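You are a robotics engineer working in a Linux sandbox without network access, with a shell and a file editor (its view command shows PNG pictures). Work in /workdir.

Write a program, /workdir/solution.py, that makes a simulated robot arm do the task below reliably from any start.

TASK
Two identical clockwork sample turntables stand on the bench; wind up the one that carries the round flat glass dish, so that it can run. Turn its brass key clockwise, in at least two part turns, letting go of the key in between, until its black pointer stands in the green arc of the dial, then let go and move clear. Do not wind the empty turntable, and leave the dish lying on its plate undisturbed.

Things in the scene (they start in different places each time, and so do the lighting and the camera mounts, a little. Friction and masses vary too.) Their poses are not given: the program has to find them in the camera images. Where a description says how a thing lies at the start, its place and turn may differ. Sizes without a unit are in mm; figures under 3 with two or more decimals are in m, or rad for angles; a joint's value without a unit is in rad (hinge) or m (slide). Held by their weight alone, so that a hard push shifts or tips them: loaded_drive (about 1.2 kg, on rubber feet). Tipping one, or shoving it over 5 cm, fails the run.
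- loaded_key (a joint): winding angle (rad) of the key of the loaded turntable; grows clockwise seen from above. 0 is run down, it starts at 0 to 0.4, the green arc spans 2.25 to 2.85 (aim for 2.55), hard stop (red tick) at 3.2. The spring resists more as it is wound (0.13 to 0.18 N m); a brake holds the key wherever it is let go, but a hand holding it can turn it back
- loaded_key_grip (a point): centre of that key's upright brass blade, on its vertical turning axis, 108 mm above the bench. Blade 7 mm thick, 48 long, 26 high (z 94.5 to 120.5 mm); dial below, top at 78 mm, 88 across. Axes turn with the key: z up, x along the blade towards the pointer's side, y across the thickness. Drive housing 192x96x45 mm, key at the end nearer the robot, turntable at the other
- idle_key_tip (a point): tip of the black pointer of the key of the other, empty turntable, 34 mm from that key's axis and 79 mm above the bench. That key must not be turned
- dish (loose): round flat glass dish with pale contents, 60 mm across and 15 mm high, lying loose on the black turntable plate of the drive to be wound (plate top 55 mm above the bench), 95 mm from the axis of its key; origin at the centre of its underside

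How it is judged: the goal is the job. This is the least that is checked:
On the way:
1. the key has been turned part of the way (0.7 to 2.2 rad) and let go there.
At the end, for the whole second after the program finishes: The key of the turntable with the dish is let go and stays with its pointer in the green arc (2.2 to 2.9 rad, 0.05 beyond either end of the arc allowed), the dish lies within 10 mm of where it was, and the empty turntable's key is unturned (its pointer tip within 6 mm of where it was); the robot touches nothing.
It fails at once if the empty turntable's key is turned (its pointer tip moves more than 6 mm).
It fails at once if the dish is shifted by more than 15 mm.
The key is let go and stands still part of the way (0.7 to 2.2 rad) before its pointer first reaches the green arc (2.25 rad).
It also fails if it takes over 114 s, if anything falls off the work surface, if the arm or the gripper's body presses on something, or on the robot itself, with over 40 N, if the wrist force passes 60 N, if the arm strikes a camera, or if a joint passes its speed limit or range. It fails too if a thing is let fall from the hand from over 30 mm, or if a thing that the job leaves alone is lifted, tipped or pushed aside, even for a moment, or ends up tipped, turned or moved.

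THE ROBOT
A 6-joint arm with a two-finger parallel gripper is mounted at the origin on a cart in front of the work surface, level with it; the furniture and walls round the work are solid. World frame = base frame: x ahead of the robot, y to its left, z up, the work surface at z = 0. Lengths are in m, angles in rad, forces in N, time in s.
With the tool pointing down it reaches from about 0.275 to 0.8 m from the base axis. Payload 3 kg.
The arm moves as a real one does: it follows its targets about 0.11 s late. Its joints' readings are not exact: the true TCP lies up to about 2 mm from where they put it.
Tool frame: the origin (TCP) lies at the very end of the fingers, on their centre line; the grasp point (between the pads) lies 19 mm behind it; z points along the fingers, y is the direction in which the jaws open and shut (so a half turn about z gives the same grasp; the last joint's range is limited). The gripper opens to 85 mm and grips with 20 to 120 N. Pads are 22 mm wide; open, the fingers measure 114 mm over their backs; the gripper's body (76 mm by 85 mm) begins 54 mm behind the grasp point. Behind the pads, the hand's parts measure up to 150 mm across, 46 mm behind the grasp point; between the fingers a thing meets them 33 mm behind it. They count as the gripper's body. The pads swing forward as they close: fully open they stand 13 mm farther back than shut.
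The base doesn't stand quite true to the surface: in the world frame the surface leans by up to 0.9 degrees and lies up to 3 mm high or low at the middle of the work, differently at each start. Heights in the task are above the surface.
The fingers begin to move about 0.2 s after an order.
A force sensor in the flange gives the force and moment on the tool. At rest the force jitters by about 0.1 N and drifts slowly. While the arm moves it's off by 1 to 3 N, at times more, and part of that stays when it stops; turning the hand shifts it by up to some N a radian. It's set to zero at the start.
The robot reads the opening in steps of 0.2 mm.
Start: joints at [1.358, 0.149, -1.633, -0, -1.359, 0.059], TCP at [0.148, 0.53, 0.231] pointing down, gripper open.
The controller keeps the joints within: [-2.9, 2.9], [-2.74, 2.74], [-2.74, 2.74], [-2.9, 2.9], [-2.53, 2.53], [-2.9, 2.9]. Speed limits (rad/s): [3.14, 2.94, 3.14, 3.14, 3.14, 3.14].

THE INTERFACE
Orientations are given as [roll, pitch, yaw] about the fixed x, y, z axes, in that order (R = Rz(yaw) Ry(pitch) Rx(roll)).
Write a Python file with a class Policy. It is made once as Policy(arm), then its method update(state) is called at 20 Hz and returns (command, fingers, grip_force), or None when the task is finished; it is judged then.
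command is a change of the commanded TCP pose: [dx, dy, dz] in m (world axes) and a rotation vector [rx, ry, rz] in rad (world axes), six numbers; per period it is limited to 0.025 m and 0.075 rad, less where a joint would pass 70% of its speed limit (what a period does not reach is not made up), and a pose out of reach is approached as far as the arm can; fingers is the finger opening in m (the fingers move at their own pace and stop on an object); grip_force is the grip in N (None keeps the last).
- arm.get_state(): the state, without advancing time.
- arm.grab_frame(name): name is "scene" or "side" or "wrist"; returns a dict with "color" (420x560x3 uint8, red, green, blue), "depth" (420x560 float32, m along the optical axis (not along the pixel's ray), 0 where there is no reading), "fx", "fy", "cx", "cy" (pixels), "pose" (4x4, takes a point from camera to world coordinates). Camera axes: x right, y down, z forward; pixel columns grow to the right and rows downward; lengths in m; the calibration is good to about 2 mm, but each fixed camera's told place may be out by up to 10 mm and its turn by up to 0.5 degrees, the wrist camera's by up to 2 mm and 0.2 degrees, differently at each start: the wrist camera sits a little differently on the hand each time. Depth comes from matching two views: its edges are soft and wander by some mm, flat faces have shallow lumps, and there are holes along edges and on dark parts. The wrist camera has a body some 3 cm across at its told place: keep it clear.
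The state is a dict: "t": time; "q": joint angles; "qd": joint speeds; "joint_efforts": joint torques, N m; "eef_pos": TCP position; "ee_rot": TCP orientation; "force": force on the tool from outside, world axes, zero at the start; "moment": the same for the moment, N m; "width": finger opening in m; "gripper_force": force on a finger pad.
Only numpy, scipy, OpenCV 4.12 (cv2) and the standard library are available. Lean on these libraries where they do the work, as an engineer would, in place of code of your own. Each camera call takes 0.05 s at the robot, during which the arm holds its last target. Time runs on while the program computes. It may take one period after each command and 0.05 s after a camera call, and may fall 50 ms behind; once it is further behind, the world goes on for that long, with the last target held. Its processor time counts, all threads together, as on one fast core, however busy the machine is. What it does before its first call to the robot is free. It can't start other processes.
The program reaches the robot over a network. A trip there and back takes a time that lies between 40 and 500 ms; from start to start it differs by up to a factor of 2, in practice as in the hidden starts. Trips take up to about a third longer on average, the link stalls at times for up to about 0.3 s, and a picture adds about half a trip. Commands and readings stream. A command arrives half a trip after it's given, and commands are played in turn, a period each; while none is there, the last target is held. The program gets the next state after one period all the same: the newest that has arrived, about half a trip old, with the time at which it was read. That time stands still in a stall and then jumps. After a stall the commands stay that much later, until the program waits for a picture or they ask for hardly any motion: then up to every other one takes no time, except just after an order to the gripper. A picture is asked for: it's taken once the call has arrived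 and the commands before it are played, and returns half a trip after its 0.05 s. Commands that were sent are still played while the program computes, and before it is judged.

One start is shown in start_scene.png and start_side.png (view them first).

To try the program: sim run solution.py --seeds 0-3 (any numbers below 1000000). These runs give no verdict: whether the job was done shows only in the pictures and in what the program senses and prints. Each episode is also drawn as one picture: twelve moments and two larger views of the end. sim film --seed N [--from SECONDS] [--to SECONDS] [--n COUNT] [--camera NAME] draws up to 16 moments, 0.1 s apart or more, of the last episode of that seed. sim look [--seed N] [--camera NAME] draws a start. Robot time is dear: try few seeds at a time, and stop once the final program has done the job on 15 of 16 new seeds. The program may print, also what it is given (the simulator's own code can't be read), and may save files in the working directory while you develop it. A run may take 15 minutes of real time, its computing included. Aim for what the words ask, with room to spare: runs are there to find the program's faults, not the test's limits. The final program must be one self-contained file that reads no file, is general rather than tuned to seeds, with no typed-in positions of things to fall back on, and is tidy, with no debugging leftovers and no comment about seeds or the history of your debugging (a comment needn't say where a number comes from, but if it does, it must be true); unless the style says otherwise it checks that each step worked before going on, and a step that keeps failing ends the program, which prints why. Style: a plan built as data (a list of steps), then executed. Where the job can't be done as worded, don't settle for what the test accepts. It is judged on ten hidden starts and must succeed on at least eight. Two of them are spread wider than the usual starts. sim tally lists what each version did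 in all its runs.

View /workdir/start_scene.png

View /workdir/start_side.png

```bash
cd /workdir; ls -la; sim --help; sim run --help; sim look --help; sim film --help; nproc; python3 -c "import matplotlib; print('mpl')"
```

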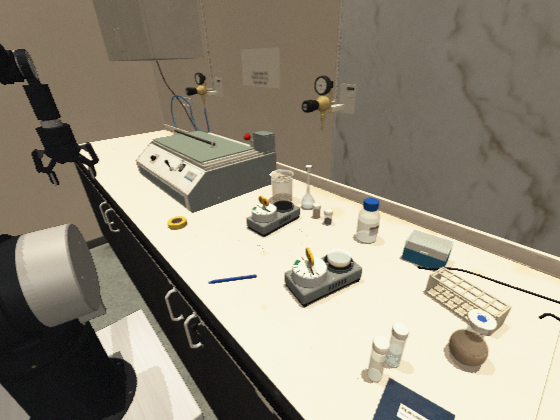

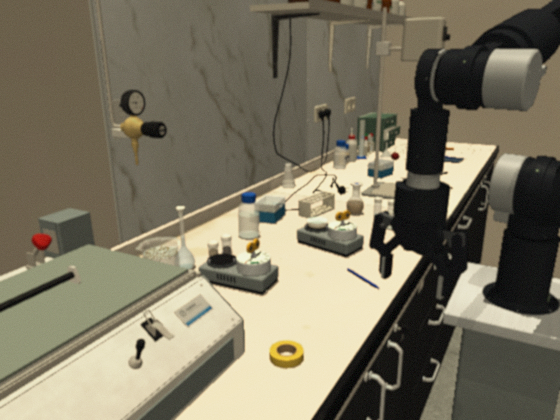

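```text
total 760
drwxr-xr-x  3 agent agent   4096 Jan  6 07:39 .
drwxr-xr-x 23 root  root    4096 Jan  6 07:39 ..
drwxr-xr-x  2 agent agent   4096 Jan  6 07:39 pics
-rw-r--r--  1 agent agent 371559 Jan  1  1970 start_scene.png
-rw-r--r--  1 agent agent 390123 Jan  1  1970 start_side.png
usage: sim [-h] {run,look,film,tally} ...

positional arguments:
  {run,look,film,tally}

options:
  -h, --help            show this help message and exit
usage: sim run [-h] [--seeds SEEDS] [--film] program

positional arguments:
  program

options:
  -h, --help     show this help message and exit
  --seeds SEEDS
  --film
usage: sim look [-h] [--seed SEED] [--camera CAMERA]

options:
  -h, --help       show this help message and exit
  --seed SEED
  --camera CAMERA
usage: sim film [-h] [--seed SEED] [--from START] [--to STOP] [--n N]
                [--camera CAMERA]

options:
  -h, --help       show this help message and exit
  --seed SEED
  --from START
  --to STOP
  --n N
  --camera CAMERA
4
Traceback (most recent call last):
  File "<string>", line 1, in <module>
    import matplotlib; print('mpl')
    ^^^^^^^^^^^^^^^^^
ModuleNotFoundError: No module named 'matplotlib'
```

```bash
cd /workdir; for s in 1 2 3 4 5 6; do sim look --seed $s --camera scene; done; sim look --seed 1 --camera wrist; sim look --seed 1; ls pics; python3 -c "import cv2,scipy,numpy;print(cv2.__version__,scipy.__version__,numpy.__version__)"; sim tally
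```

```text
picture: /workdir/pics/look_1.png
picture: /workdir/pics/look_2.png
picture: /workdir/pics/look_3.png
picture: /workdir/pics/look_4.png
picture: /workdir/pics/look_5.png
picture: /workdir/pics/look_6.png
picture: /workdir/pics/look_7.png
picture: /workdir/pics/look_8.png
look_1.png
look_2.png
look_3.png
look_4.png
look_5.png
look_6.png
look_7.png
look_8.png
4.12.0 1.16.1 2.3.5
no runs yet
```

```bash
cd /workdir; python3 -c "
import cv2,numpy as np
I=[cv2.imread(f'pics/look_{i}.png') for i in range(1,9)]
print([i.shape for i in I])
cv2.imwrite('m.png',np.vstack([np.hstack(I[:3]),np.hstack(I[3:6])]))"
```

View /workdir/m.png

View /workdir/pics/look_7.png

```text
[(420, 560, 3), (420, 560, 3), (420, 560, 3), (420, 560, 3), (420, 560, 3), (420, 560, 3), (420, 560, 3), (420, 560, 3)]
```

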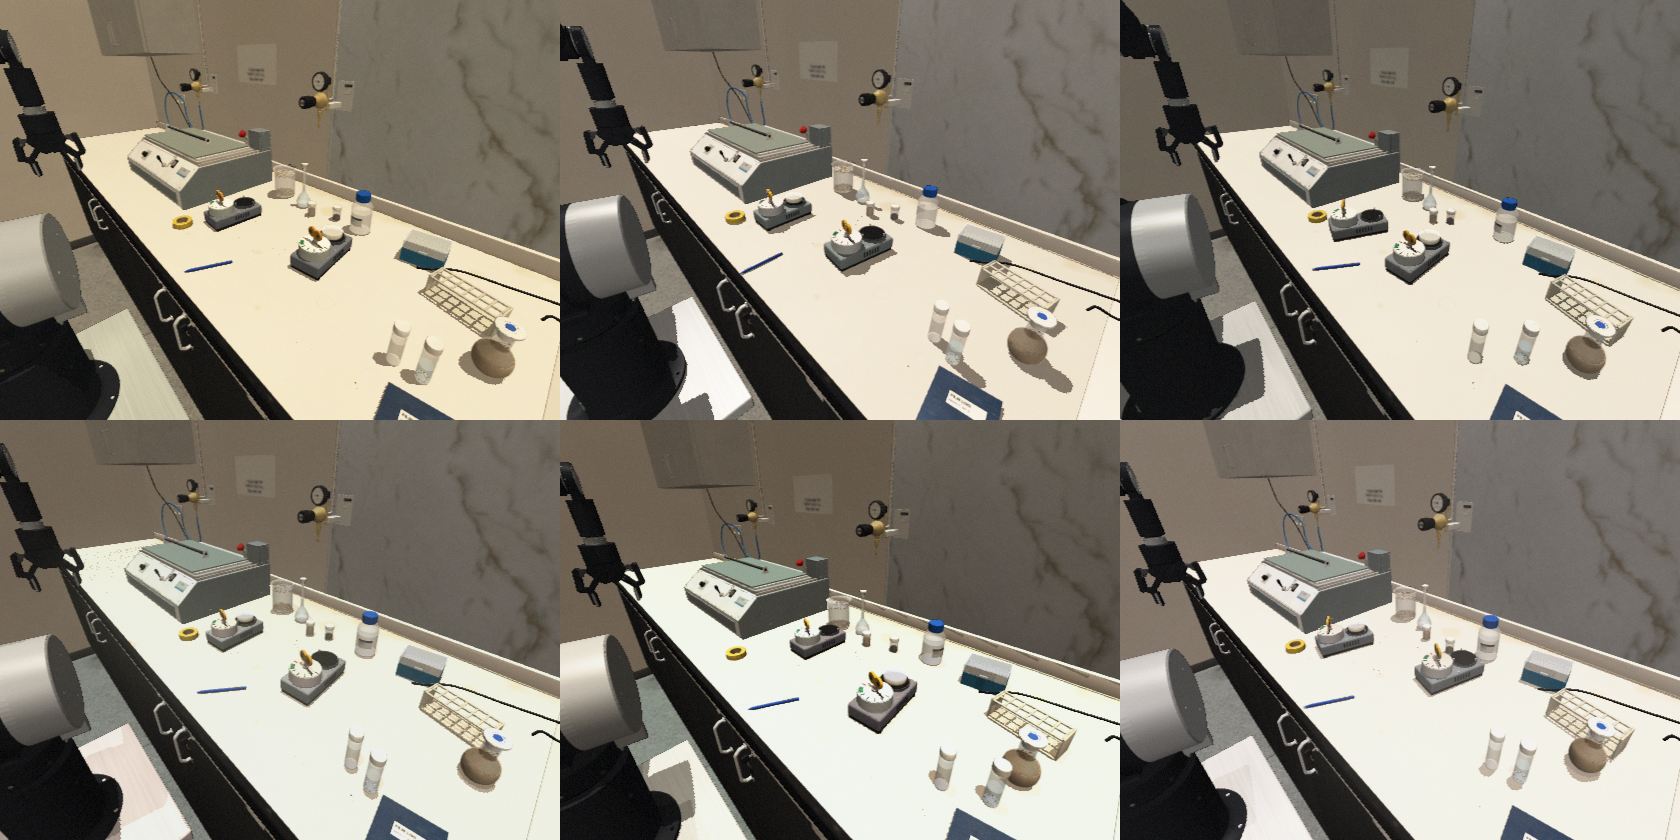

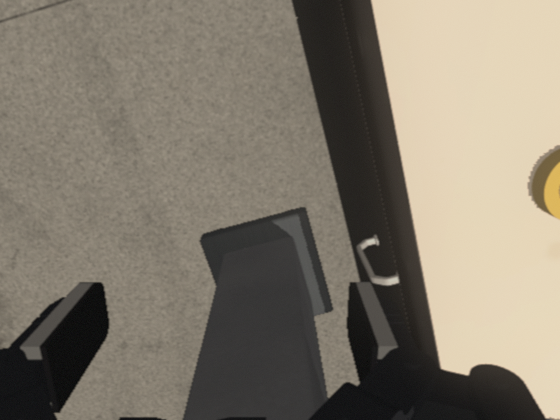

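```bash
cd /workdir; mkdir -p data; cat > probe.py <<'E'
import numpy as np, pickle, time
from scipy.spatial.transform import Rotation as R
np.set_printoptions(precision=4,suppress=True)
class Policy:
    def __init__(s,arm):
        s.arm=arm
    def update(s,st):
        print(st)
        d={n:s.arm.grab_frame(n) for n in ('scene','side','wrist')}
        for n in d: print(n,[d[n][k] for k in('fx','fy','cx','cy')],d[n]['pose'])
        T=np.eye(4);T[:3,:3]=R.from_euler('xyz',st['ee_rot']).as_matrix();T[:3,3]=st['eef_pos']
        print(np.linalg.inv(T)@d['wrist']['pose'])
        pickle.dump(d,open('/workdir/data/p0.pkl','wb'))
        return None
E
sim run probe.py --seeds 1; ls data
```

```text
seed 1: ran (3.35 s)
  peaks (forces smoothed over 0.04 s; joint_speed as a share of its limit): {'wrist_N': 0.04, 'joint_speed': 0.0}
  printed:
    {'t': 0.0, 'q': array([ 1.3579,  0.1496, -1.6335,  0.0001, -1.3595,  0.0589]), 'qd': array([-0.0004,  0.0004, -0.0016, -0.0001,  0.0017,  0.0018]), 'joint_efforts': array([ -0.3269, -25.218 ,  25.3886,  -0.7299,   0.0158,   0.0075]), 'eef_pos': array([0.1476, 0.5296, 0.2307]), 'ee_rot': array([-3.1416,  0.0011,  1.299 ]), 'force': array([0., 0., 0.]), 'moment': array([0.0088, 0.0059, 0.0033]), 'gripper_force': 0.0, 'width': 0.08537399999999999}
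    scene [278.6794125402861, 278.6794125402861, 282.8689628909509, 209.58955957762743] [[ 0.7329 -0.3285  0.5958  0.1062]
     [-0.6802 -0.3376  0.6506 -0.4444]
     [-0.0126 -0.8821 -0.4709  0.5134]
     [ 0.      0.      0.      1.    ]]
    side [487.2832291575861, 487.2832291575861, 283.70187200125054, 218.99966446918913] [[-0.8871 -0.164   0.4315 -0.0012]
     [-0.4616  0.3034 -0.8336  1.2019]
     [ 0.0058 -0.9386 -0.3448  0.5698]
     [ 0.      0.      0.      1.    ]]
    wrist [417.01595654915843, 417.01595654915843, 277.95660374704204, 200.55961384575036] [[ 0.9631 -0.2555 -0.0849  0.1863]
     [-0.2692 -0.9141 -0.3031  0.6024]
     [-0.0002  0.3148 -0.9492  0.3735]
     [ 0.      0.      0.      1.    ]]
    [[-0.0008 -0.9495 -0.3137  0.0804]
     [ 1.     -0.0007 -0.0004  0.0178]
     [ 0.0001 -0.3137  0.9495 -0.1429]
     [ 0.      0.      0.      1.    ]]
1 run
p0.pkl
```

```bash
cd /workdir; cat > v.py <<'E'
import pickle,numpy as np,cv2
def cloud(f):
    v,u=np.indices(f['depth'].shape);z=f['depth']
    P=np.stack([(u-f['cx'])/f['fx']*z,(v-f['cy'])/f['fy']*z,z],-1)
    return P@f['pose'][:3,:3].T+f['pose'][:3,3]
def top(f,x0=.1,x1=1.0,y0=-.6,y1=.7,r=.002):
    P=cloud(f);ok=(f['depth']>0)&(P[...,0]>x0)&(P[...,0]<x1)&(P[...,1]>y0)&(P[...,1]<y1)
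    p=P[ok];c=f['color'][ok];o=np.argsort(p[:,2]);p=p[o];c=c[o]
    im=np.zeros((int((x1-x0)/r)+1,int((y1-y0)/r)+1,3),np.uint8);h=im.copy()
    cm=cv2.applyColorMap(np.clip(p[:,2]/.2*255,0,255).astype(np.uint8)[:,None],cv2.COLORMAP_TURBO)[:,0]
    for a in(0,1):
      for b in (0,1):
        i=np.clip(((x1-p[:,0])/r).astype(int)+a,0,im.shape[0]-1);j=np.clip(((y1-p[:,1])/r).astype(int)+b,0,im.shape[1]-1)
        im[i,j]=c[:,::-1];h[i,j]=cm
    return np.hstack([im,h])
if __name__=='__main__':
    d=pickle.load(open('data/p0.pkl','rb'))
    cv2.imwrite('m.png',np.vstack([top(d['scene']),top(d['side'])]))
E
python3 v.py
```

View /workdir/m.png

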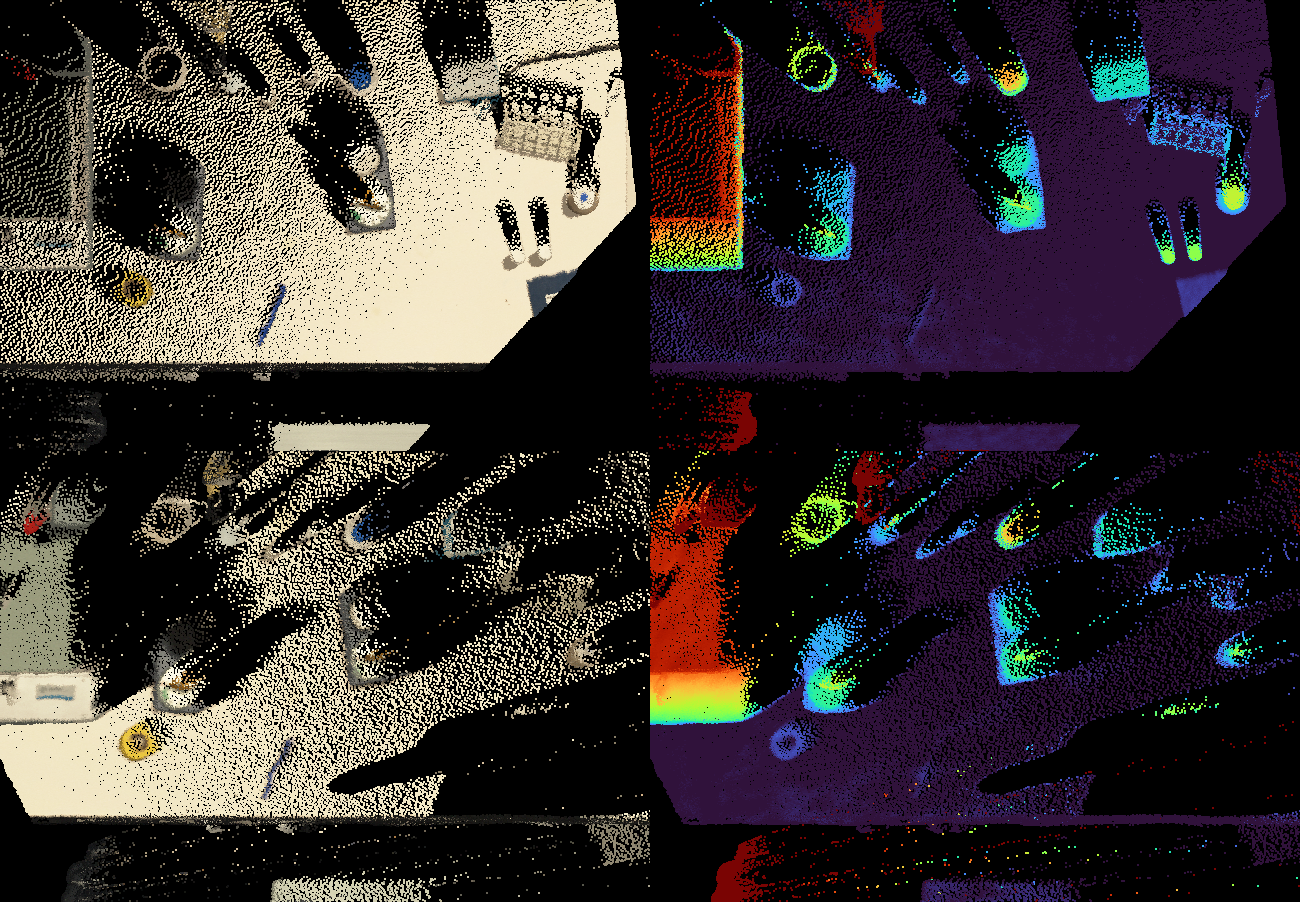

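```bash
cd /workdir; cat > probe.py <<'E'
import numpy as np, pickle, time, cv2, os
from scipy.spatial.transform import Rotation as R
from scipy.cluster.hierarchy import fclusterdata
np.set_printoptions(precision=4,suppress=True)
def cloud(f):
    v,u=np.indices(f['depth'].shape);z=f['depth']
    P=np.stack([(u-f['cx'])/f['fx']*z,(v-f['cy'])/f['fy']*z,z],-1)
    return P@f['pose'][:3,:3].T+f['pose'][:3,3]
def keys(fs):
    pts=[]
    for f in fs:
        P=cloud(f);h=cv2.cvtColor(f['color'],cv2.COLOR_RGB2HSV)
        r=np.hypot(P[...,0],P[...,1])
        m=(f['depth']>0)&(h[...,0]>12)&(h[...,0]<32)&(h[...,1]>140)&(h[...,2]>50)&(P[...,2]>.07)&(P[...,2]<.14)&(r>.3)&(r<.85)
        pts.append(P[m])
    p=np.vstack(pts);l=fclusterdata(p[:,:2],.02,'distance')
    c=sorted([(int((l==i).sum()),tuple(np.median(p[l==i],0))) for i in set(l)],reverse=True)
    print([(n,np.array(x)) for n,x in c])
    return [np.array(x[1]) for x in c[:2]]
class Policy:
    def __init__(s,arm):
        s.arm=arm;s.g=s.run()
    def move(s,p,yaw):
        Rt=R.from_euler('xyz',[np.pi,0,yaw]);dp=np.array(p)-s.p;dr=(Rt*s.R.inv()).as_rotvec()
        n=int(max(np.linalg.norm(dp)/.25,np.linalg.norm(dr)/.8,.3)*1.5*20)+1
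        u=np.linspace(0,1,n+1);u=np.diff(u*u*(3-2*u))
        for k in u: yield np.r_[dp*k,dr*k]
        s.p=np.array(p);s.R=Rt
        for i in range(8): yield np.zeros(6)
    def run(s):
        s.p=s.st['eef_pos'].copy();s.R=R.from_euler('xyz',s.st['ee_rot'])
        d={n:s.arm.grab_frame(n) for n in ('scene','side')}
        ks=sorted(keys(d.values()),key=lambda k:-k[1])
        yield from s.move([s.p[0],s.p[1],.28],1.3)
        for i,k in enumerate(ks):
            for j,(z,yaw,dx) in enumerate([(.25,0,.03),(.17,0,0)]+([(.17,1.5,0),(.17,-1.5,0)] if i else [])):
                yield from s.move([k[0]+dx,k[1],z],yaw)
                d[f'w{i}{j}']=s.arm.grab_frame('wrist')
                yield np.zeros(6)
                print(s.st['t'],s.st['eef_pos']-s.p,s.st['ee_rot'],s.st['q'],s.st['force'],s.st['moment'])
            yield from s.move([k[0],k[1],.25],0)
        pickle.dump(d,open('/workdir/data/p%d.pkl'%len(os.listdir('/workdir/data')),'wb'))
    def update(s,st):
        s.st=st
        c=next(s.g,None)
        return None if c is None else (c,.085,None)
E
sim run probe.py --seeds 1-2; python3 -c "
import pickle,cv2,numpy as np
from v import *
d=pickle.load(open('data/p1.pkl','rb'))
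I=[d[k]['color'][...,::-1] for k in d if k[0]=='w']
H=[cv2.applyColorMap(np.clip(cloud(d[k])[...,2]/.15*255*(d[k]['depth']>0),0,255).astype(np.uint8),cv2.COLORMAP_TURBO) for k in d if k[0]=='w']
cv2.imwrite('m.png',np.vstack([np.hstack(I[:3]),np.hstack(I[3:]),np.hstack(H[:3]),np.hstack(H[3:])]))"
```

View /workdir/m.png

```text
seed 1: ran (29.72 s)
  peaks (forces smoothed over 0.04 s; joint_speed as a share of its limit): {'wrist_N': 1.56, 'joint_speed': 0.25}
  printed:
    [(155, array([0.532 , 0.3431, 0.1055])), (131, array([ 0.5907, -0.0435,  0.1023])), (1, array([ 0.6403, -0.0216,  0.0766])), (1, array([ 0.638 , -0.154 ,  0.0784])), (1, array([ 0.6228, -0.1145,  0.0889]))]
    6.0 [-0.      0.0004  0.0005] [-3.141  -0.0007 -0.0002] [ 0.5977  0.4282 -1.2552  0.0001 -1.4573  0.5979] [-5.1798 -0.0705  0.5815] [-0.0107  0.0238 -0.0104]
    7.675 [0.0003 0.0001 0.0007] [ 3.141  -0.0015  0.0002] [ 0.6244  0.4033 -1.4496 -0.0014 -1.2878  0.6246] [-4.1328  0.2606  0.1281] [ 0.001   0.0265 -0.0105]
    12.1417 [0.0001 0.0003 0.0006] [-3.1414 -0.0013 -0.    ] [-0.0176  0.3288 -1.3821  0.0002 -1.4295 -0.0176] [-4.1499  0.2719 -0.6343] [ 0.0076  0.0245 -0.0232]
    13.875 [0.0001 0.     0.0006] [-3.1414 -0.0009 -0.0007] [-0.0189  0.299  -1.582   0.0002 -1.2596 -0.0183] [-3.3793  0.9743 -0.5981] [0.0042 0.0372 0.0086]
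    17.8667 [ 0.0001 -0.0001  0.0005] [ 3.1406 -0.0003  1.5002] [-0.0191  0.2988 -1.5824  0.0002 -1.2594 -1.5194] [ 1.1495  1.0813 -0.0707] [-0.0114 -0.0098 -0.0041]
    24.7 [ 0.0002 -0.0003  0.0012] [-3.1407 -0.0005 -1.5016] [-0.0191  0.2988 -1.581  -0.0005 -1.2609  1.4826] [-5.2119  5.6494  0.2474] [ 0.0311  0.0296 -0.1095]
seed 2: ran (29.77 s)
  peaks (forces smoothed over 0.04 s; joint_speed as a share of its limit): {'wrist_N': 1.68, 'joint_speed': 0.25}
  printed:
    [(157, array([0.4906, 0.3458, 0.1025])), (118, array([0.5453, 0.0134, 0.0993])), (1, array([0.5291, 0.2585, 0.0757]))]
    5.925 [-0.      0.0004  0.0006] [-3.141  -0.0007 -0.0002] [ 0.6386  0.3368 -1.3722  0.0001 -1.4316  0.6388] [-2.6689 -0.8214  0.9115] [-0.0073 -0.0141 -0.0303]
    7.725 [0.0003 0.0001 0.0007] [ 3.141  -0.0015  0.0002] [ 0.6685  0.3195 -1.5565 -0.0014 -1.2647  0.6687] [-1.4451 -1.158  -0.4614] [ 0.0171 -0.0161 -0.0148]
    11.9917 [0.0001 0.0003 0.0008] [-3.1413 -0.0015 -0.0001] [ 0.0798  0.2048 -1.5306  0.0002 -1.4047  0.0799] [-1.5133 -1.3028  0.1764] [ 0.0068 -0.011  -0.0194]
    13.725 [0.0001 0.0003 0.0006] [-3.1413 -0.001  -0.0001] [ 0.0843  0.1803 -1.7228  0.0002 -1.2375  0.0842] [-1.0918 -1.0702 -0.5378] [ 0.0217 -0.0073 -0.0019]
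    17.8333 [0.0001 0.0004 0.0005] [ 3.1406 -0.0004  1.5011] [ 0.0845  0.1802 -1.7231  0.0002 -1.2373 -1.4167] [ 0.0581 -0.1328 -0.693 ] [ 0.0001  0.0101 -0.0025]
    24.7583 [ 0.0003 -0.0001  0.0011] [-3.1409 -0.0012 -1.5005] [ 0.0844  0.1805 -1.7218 -0.0013 -1.2386  1.5854] [-2.3541  0.7109  0.0903] [-0.0122 -0.011  -0.0184]
seed 1 drawn, picture: /workdir/pics/film_3_1.png
seed 2 drawn, picture: /workdir/pics/film_3_2.png
2 run
```

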